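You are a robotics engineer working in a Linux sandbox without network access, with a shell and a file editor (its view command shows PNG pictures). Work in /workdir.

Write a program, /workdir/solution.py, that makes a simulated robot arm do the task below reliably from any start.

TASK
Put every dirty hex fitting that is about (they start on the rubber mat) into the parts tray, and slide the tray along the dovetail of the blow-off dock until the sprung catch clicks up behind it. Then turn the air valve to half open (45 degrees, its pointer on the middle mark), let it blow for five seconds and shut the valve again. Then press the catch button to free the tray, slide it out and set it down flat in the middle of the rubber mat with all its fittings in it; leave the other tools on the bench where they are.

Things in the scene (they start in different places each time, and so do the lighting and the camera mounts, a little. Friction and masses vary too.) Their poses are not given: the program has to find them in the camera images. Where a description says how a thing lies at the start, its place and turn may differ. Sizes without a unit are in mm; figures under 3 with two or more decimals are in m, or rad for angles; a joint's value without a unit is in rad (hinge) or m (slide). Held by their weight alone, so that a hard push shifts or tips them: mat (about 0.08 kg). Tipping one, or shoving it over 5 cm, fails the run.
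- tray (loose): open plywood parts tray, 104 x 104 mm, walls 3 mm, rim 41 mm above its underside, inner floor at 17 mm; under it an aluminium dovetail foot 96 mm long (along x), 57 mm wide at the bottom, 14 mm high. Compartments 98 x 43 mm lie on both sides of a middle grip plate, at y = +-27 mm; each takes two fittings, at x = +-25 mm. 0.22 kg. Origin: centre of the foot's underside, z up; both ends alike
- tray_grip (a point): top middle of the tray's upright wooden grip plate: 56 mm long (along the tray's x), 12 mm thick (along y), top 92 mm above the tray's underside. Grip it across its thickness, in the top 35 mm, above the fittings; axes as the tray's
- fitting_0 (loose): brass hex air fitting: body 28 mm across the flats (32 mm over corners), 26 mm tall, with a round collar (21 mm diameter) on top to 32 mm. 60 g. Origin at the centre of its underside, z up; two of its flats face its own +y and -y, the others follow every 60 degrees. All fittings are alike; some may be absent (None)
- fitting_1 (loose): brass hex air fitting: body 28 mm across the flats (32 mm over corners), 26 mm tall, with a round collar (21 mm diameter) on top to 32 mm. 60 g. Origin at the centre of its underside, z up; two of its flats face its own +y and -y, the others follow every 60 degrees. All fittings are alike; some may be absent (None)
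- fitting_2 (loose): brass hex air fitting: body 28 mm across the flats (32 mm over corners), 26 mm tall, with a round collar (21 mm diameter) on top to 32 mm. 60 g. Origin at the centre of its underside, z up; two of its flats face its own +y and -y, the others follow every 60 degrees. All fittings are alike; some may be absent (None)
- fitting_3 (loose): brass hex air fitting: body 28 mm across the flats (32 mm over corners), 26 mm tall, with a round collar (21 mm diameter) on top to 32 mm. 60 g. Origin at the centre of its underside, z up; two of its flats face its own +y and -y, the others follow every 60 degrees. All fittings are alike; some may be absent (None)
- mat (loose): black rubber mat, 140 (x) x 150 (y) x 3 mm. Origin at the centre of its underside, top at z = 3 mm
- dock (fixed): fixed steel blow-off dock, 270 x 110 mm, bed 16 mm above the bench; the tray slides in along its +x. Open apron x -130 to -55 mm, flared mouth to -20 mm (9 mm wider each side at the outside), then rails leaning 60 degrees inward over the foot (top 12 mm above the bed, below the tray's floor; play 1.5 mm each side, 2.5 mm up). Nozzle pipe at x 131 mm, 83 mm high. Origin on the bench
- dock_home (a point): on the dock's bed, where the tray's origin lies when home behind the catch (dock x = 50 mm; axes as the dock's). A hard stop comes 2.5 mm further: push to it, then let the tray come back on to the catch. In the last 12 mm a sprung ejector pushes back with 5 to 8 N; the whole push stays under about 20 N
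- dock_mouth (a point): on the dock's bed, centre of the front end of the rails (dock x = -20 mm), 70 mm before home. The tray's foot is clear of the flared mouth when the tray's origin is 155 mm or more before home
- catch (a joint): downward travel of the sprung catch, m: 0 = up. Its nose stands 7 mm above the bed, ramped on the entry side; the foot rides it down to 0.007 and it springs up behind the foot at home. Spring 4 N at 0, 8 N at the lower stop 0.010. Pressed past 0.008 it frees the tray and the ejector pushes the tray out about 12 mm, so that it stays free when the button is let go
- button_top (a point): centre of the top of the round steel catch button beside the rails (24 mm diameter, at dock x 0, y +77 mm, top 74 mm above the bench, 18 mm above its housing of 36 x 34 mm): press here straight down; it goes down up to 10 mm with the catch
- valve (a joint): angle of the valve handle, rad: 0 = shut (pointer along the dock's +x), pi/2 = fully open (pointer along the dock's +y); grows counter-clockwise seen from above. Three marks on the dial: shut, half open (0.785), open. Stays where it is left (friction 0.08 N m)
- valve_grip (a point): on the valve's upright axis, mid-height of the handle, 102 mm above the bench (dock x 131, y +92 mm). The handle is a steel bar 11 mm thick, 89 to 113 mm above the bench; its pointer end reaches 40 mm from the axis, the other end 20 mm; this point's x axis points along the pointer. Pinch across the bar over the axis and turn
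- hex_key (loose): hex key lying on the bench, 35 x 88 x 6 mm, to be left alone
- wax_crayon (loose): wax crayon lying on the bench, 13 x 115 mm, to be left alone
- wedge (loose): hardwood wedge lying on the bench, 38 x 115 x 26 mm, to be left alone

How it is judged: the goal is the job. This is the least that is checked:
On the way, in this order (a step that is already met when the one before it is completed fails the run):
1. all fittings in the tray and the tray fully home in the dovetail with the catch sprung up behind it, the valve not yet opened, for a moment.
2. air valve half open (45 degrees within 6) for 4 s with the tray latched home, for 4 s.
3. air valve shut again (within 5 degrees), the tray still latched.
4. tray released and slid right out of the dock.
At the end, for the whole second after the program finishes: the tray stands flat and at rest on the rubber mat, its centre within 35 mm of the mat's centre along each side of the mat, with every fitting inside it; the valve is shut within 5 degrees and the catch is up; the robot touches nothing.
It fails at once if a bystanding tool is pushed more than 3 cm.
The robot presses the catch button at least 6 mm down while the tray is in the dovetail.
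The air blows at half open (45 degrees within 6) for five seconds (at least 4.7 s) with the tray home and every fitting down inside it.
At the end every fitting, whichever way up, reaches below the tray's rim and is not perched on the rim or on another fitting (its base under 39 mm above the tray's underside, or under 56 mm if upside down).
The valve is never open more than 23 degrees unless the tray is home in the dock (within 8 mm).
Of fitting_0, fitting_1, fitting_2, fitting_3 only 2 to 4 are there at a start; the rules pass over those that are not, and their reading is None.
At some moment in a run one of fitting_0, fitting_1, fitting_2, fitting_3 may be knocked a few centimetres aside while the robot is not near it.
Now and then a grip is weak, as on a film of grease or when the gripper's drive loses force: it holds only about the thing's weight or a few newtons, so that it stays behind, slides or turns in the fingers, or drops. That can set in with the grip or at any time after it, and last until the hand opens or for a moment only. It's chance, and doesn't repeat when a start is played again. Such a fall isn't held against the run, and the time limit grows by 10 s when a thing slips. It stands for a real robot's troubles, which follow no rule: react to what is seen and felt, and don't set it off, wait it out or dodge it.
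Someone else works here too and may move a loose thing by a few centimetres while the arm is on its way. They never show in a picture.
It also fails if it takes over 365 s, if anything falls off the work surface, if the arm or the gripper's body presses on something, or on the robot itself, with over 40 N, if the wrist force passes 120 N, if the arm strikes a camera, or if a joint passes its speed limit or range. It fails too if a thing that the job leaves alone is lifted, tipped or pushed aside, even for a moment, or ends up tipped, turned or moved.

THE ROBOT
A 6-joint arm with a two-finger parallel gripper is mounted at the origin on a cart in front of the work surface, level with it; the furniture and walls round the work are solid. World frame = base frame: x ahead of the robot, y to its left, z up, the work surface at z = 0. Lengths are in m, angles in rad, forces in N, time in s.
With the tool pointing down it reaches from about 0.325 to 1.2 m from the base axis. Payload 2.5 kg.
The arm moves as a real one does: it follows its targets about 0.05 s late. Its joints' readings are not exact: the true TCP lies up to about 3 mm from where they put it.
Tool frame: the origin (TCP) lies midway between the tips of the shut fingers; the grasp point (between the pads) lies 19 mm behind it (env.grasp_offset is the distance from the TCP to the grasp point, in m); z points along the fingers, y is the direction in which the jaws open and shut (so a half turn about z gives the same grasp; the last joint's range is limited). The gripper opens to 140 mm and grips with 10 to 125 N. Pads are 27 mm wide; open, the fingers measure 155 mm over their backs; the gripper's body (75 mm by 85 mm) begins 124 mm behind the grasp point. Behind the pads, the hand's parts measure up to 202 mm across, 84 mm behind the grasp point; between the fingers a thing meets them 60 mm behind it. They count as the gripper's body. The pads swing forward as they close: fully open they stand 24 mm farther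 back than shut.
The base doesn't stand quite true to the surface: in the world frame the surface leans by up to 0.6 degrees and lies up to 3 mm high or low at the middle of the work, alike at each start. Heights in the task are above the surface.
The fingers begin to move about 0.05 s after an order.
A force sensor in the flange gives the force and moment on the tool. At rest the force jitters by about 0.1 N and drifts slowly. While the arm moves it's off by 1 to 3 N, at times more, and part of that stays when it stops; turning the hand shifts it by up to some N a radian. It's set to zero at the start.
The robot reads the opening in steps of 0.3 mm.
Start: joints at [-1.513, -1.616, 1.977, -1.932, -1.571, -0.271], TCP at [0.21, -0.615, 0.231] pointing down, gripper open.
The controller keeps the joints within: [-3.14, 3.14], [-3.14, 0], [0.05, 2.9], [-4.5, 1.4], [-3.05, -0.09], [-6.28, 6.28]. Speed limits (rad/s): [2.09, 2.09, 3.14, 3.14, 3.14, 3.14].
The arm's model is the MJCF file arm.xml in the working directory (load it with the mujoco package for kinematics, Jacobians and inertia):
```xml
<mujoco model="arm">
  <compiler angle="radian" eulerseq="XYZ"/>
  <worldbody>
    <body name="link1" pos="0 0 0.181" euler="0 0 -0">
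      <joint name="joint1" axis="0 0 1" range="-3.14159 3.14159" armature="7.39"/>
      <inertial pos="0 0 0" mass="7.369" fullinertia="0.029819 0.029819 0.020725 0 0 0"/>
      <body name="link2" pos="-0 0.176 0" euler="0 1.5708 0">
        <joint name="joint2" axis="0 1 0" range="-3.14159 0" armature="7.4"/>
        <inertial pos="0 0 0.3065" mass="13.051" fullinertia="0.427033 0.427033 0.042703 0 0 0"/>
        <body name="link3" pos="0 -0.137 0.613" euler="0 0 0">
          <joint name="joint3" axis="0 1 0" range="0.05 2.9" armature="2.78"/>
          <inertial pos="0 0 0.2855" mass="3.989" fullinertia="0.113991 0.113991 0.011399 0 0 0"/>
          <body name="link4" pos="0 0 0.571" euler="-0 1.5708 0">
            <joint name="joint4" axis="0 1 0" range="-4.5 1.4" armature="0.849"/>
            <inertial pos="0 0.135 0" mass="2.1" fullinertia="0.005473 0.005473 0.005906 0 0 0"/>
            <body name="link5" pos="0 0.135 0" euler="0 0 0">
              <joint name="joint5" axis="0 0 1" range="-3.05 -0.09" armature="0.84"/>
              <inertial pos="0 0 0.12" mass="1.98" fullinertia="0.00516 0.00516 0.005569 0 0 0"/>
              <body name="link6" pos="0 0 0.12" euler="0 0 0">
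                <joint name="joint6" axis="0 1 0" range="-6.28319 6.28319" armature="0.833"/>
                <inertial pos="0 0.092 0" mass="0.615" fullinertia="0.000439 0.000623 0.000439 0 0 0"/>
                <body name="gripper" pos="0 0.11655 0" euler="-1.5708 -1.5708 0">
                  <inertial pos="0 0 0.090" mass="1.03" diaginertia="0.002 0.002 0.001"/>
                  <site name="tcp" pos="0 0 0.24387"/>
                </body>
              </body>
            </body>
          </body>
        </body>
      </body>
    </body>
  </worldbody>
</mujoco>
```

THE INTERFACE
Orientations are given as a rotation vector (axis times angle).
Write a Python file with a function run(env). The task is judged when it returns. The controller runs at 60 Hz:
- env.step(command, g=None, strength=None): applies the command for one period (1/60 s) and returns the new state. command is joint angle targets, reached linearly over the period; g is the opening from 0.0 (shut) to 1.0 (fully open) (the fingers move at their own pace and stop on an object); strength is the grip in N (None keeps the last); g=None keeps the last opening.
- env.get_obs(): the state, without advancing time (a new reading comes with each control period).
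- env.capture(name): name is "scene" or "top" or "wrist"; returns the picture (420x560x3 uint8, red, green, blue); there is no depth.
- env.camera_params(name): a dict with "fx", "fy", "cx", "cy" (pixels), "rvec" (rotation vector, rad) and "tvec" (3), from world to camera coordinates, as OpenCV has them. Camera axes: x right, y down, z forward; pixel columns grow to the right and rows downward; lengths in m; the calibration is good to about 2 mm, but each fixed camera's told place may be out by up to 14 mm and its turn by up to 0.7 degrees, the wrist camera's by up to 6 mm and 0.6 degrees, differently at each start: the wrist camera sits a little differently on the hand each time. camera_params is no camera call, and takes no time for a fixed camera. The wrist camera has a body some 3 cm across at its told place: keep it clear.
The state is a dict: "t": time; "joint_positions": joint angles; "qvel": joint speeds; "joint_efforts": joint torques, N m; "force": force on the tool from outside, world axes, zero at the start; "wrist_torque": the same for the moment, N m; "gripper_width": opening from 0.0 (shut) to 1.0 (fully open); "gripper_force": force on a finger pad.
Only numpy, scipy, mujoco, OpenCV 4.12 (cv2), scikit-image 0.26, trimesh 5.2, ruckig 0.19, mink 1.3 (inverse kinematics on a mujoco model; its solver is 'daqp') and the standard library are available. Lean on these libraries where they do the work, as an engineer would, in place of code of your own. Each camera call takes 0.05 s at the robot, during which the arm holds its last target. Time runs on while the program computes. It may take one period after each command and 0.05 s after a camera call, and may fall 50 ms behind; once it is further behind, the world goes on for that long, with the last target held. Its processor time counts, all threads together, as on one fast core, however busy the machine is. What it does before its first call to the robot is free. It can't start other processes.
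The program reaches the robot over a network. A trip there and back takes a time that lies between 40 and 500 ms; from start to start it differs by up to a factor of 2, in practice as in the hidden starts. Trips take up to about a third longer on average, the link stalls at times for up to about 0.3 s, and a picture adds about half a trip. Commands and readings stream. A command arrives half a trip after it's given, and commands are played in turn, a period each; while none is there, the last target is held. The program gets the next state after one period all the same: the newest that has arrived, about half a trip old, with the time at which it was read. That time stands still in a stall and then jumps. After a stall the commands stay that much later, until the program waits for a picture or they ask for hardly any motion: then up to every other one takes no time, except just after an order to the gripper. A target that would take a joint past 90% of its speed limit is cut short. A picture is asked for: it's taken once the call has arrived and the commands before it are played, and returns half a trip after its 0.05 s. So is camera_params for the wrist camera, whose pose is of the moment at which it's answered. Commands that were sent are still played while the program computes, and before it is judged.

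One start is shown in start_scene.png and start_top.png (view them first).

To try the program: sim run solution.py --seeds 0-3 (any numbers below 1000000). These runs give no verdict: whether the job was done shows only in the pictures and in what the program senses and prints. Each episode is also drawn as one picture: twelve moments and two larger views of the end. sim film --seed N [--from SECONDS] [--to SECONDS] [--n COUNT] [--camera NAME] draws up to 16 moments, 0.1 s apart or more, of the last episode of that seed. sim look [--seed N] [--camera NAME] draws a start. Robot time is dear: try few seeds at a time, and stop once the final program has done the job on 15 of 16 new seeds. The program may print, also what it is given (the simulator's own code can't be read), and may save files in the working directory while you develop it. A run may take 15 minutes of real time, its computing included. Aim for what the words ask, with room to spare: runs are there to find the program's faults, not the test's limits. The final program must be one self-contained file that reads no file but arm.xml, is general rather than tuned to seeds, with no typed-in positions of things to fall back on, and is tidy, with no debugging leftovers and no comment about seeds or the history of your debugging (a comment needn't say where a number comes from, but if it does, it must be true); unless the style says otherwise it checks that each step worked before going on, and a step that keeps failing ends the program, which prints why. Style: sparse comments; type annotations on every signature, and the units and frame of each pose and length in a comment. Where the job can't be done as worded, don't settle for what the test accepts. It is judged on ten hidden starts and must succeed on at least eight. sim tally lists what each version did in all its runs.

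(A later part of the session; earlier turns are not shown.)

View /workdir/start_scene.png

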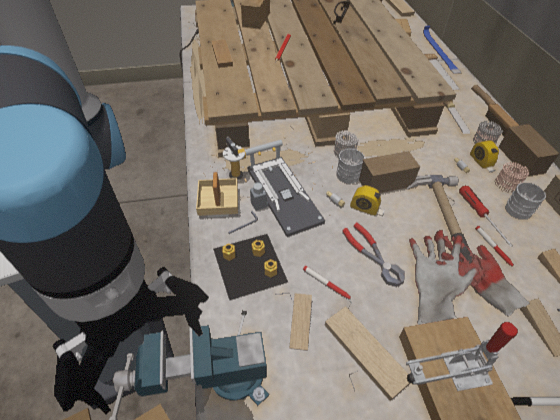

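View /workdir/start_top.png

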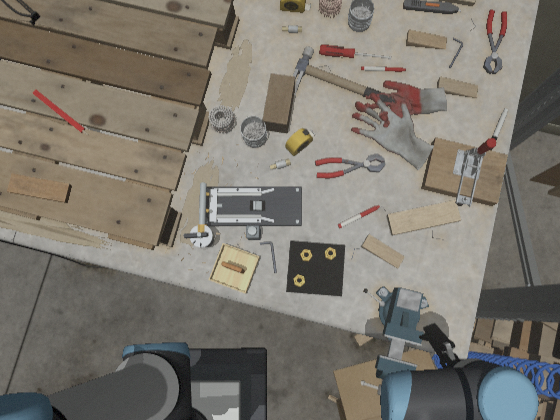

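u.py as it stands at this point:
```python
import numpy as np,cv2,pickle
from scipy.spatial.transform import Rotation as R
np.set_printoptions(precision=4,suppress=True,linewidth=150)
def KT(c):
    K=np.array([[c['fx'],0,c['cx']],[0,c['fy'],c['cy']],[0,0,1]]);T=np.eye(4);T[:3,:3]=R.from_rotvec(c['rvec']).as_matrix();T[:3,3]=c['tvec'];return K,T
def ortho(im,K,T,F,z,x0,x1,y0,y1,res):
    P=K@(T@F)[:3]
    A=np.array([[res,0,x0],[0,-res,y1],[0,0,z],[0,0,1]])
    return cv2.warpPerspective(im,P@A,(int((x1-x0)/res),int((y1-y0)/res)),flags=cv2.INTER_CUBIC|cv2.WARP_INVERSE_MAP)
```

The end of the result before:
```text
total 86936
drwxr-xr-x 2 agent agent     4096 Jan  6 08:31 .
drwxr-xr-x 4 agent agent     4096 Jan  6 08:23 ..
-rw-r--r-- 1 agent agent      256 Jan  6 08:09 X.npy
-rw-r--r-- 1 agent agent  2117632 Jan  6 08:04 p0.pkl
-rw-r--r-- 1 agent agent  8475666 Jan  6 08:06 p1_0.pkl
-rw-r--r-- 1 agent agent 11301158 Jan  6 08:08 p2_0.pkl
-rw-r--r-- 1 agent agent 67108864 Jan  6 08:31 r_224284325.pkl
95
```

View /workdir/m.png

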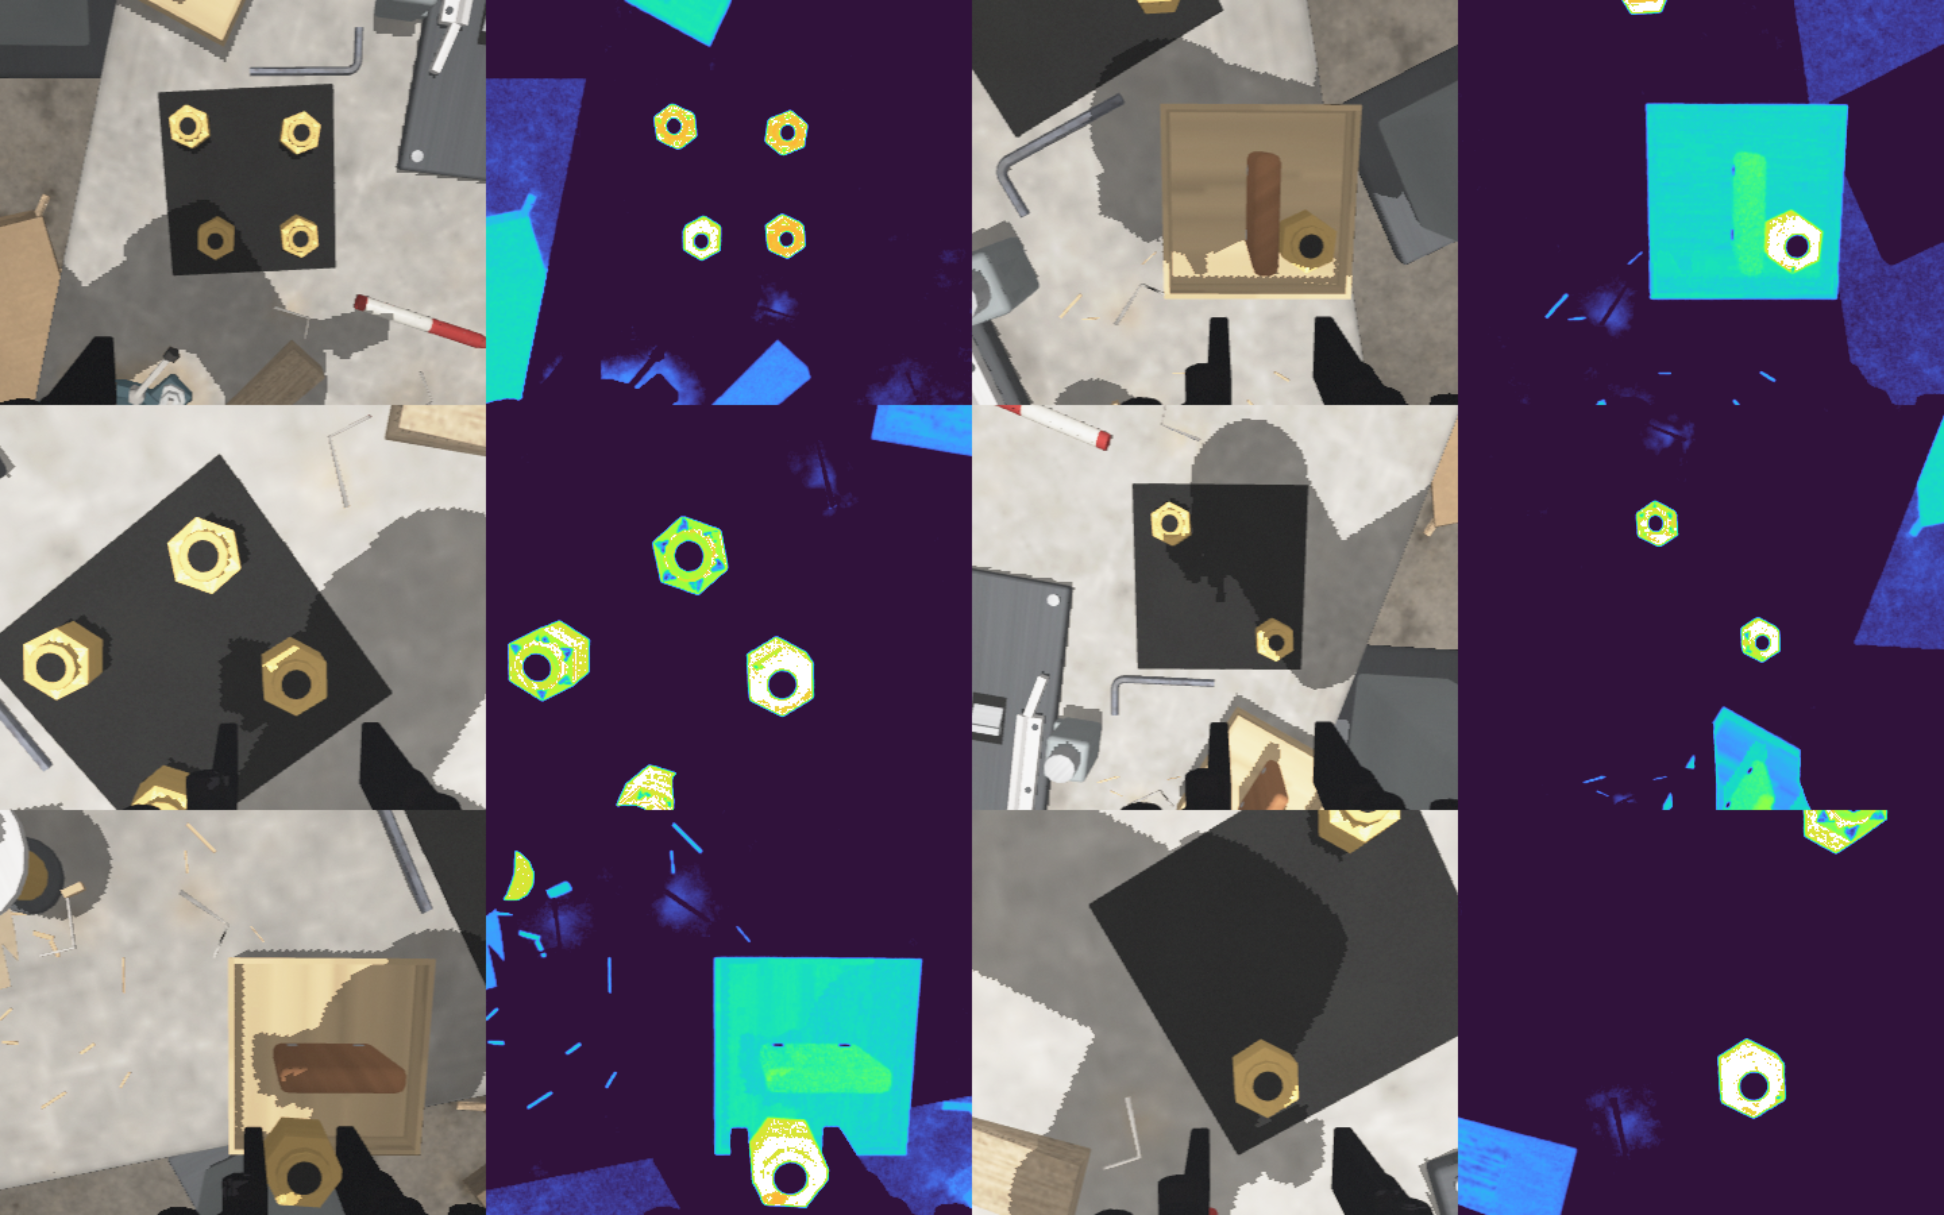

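```bash
cd /workdir; sim film --seed 0 --from 40.5 --to 48 --n 12 --camera top; python -c "
from u import *
I=np.load('d/ims.npy')
cv2.imwrite('m.png',np.vstack([np.hstack([I[i+j][...,::-1] for j in range(3)]) for i in (10,13,16)]))"
```

View /workdir/m.png

```text
picture: /workdir/pics/part_0_0.png
```

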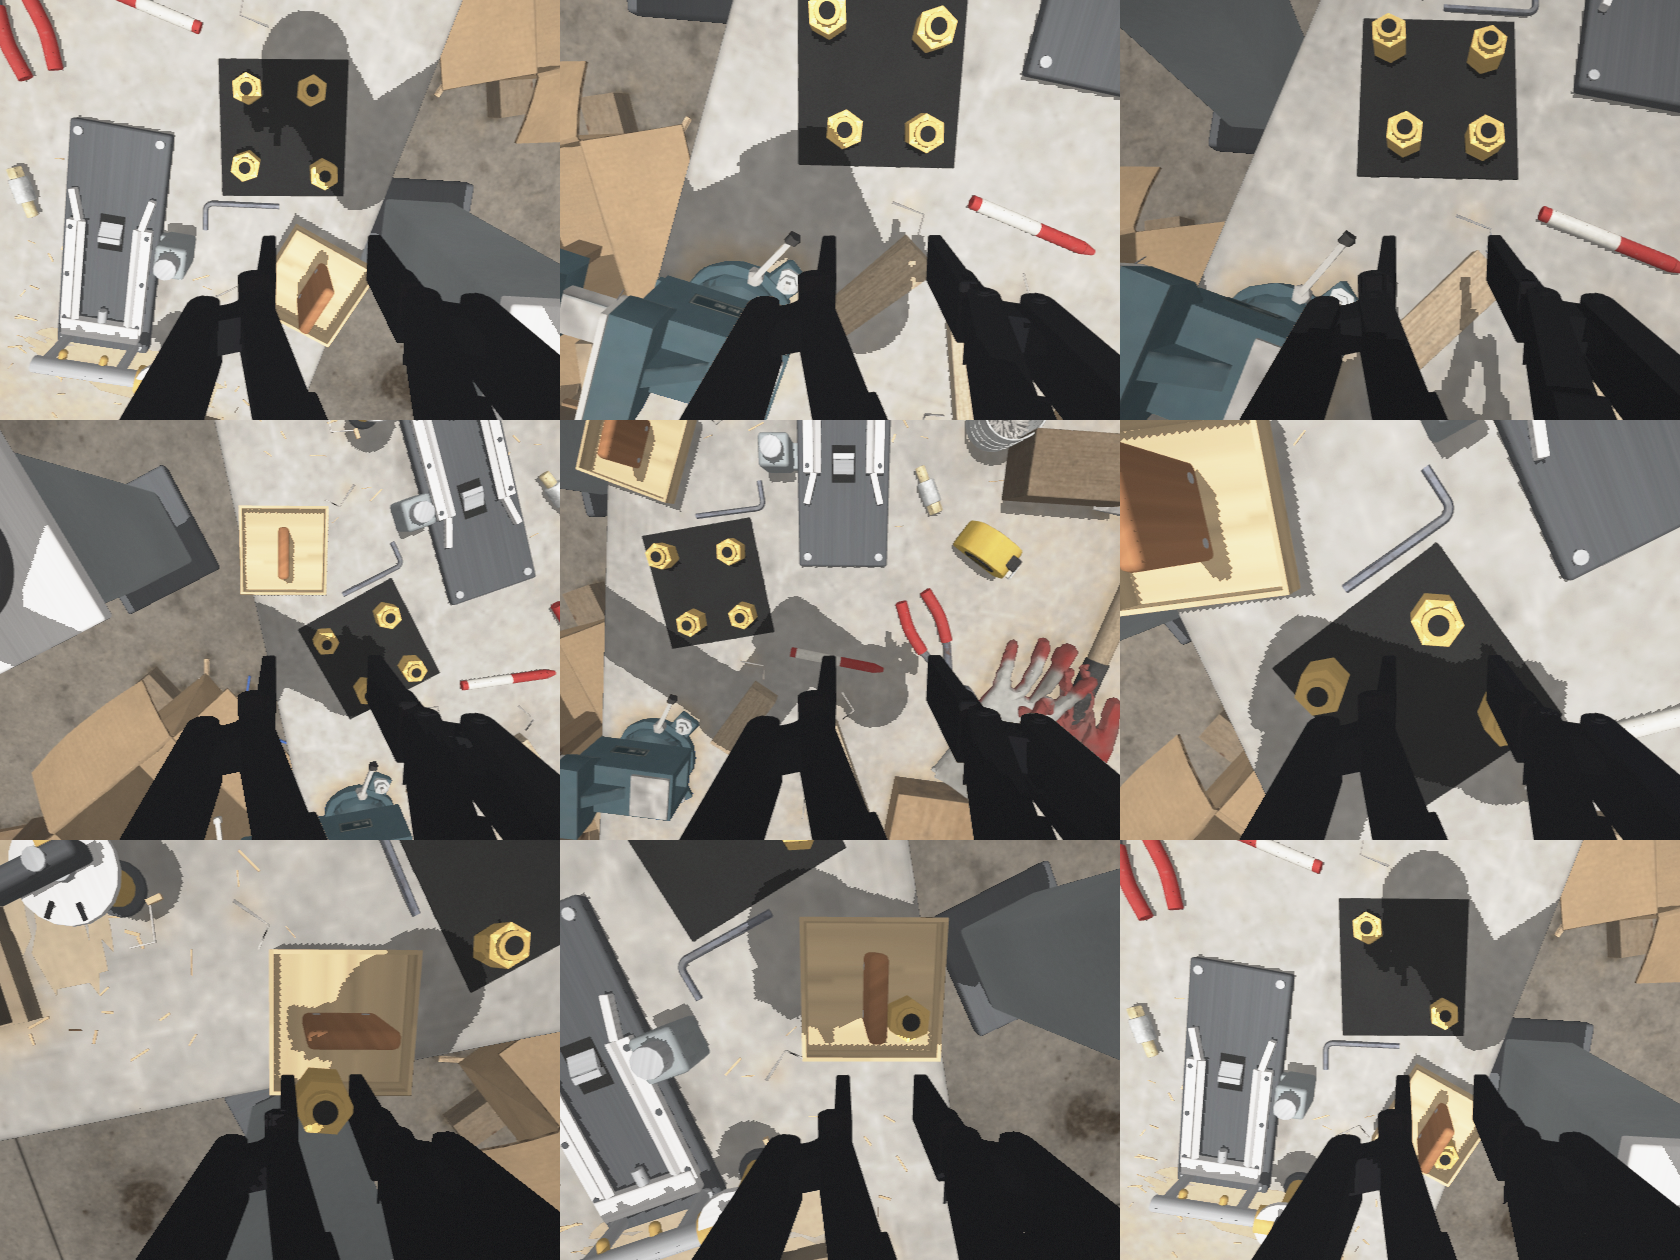

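View /workdir/pics/part_0_0.png

```bash
cd /workdir; sim film --seed 0 --from 41.2 --to 42.7 --n 16 --camera scene
```

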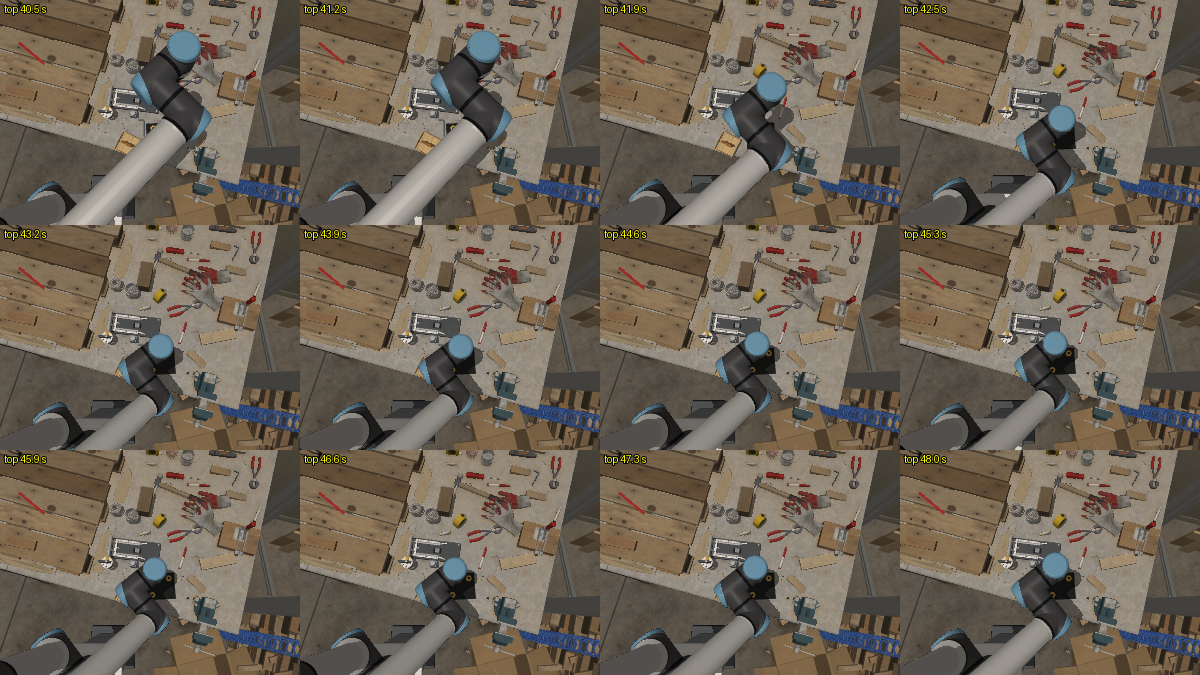

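```text
picture: /workdir/pics/part_1_0.png
```

View /workdir/pics/part_1_0.png

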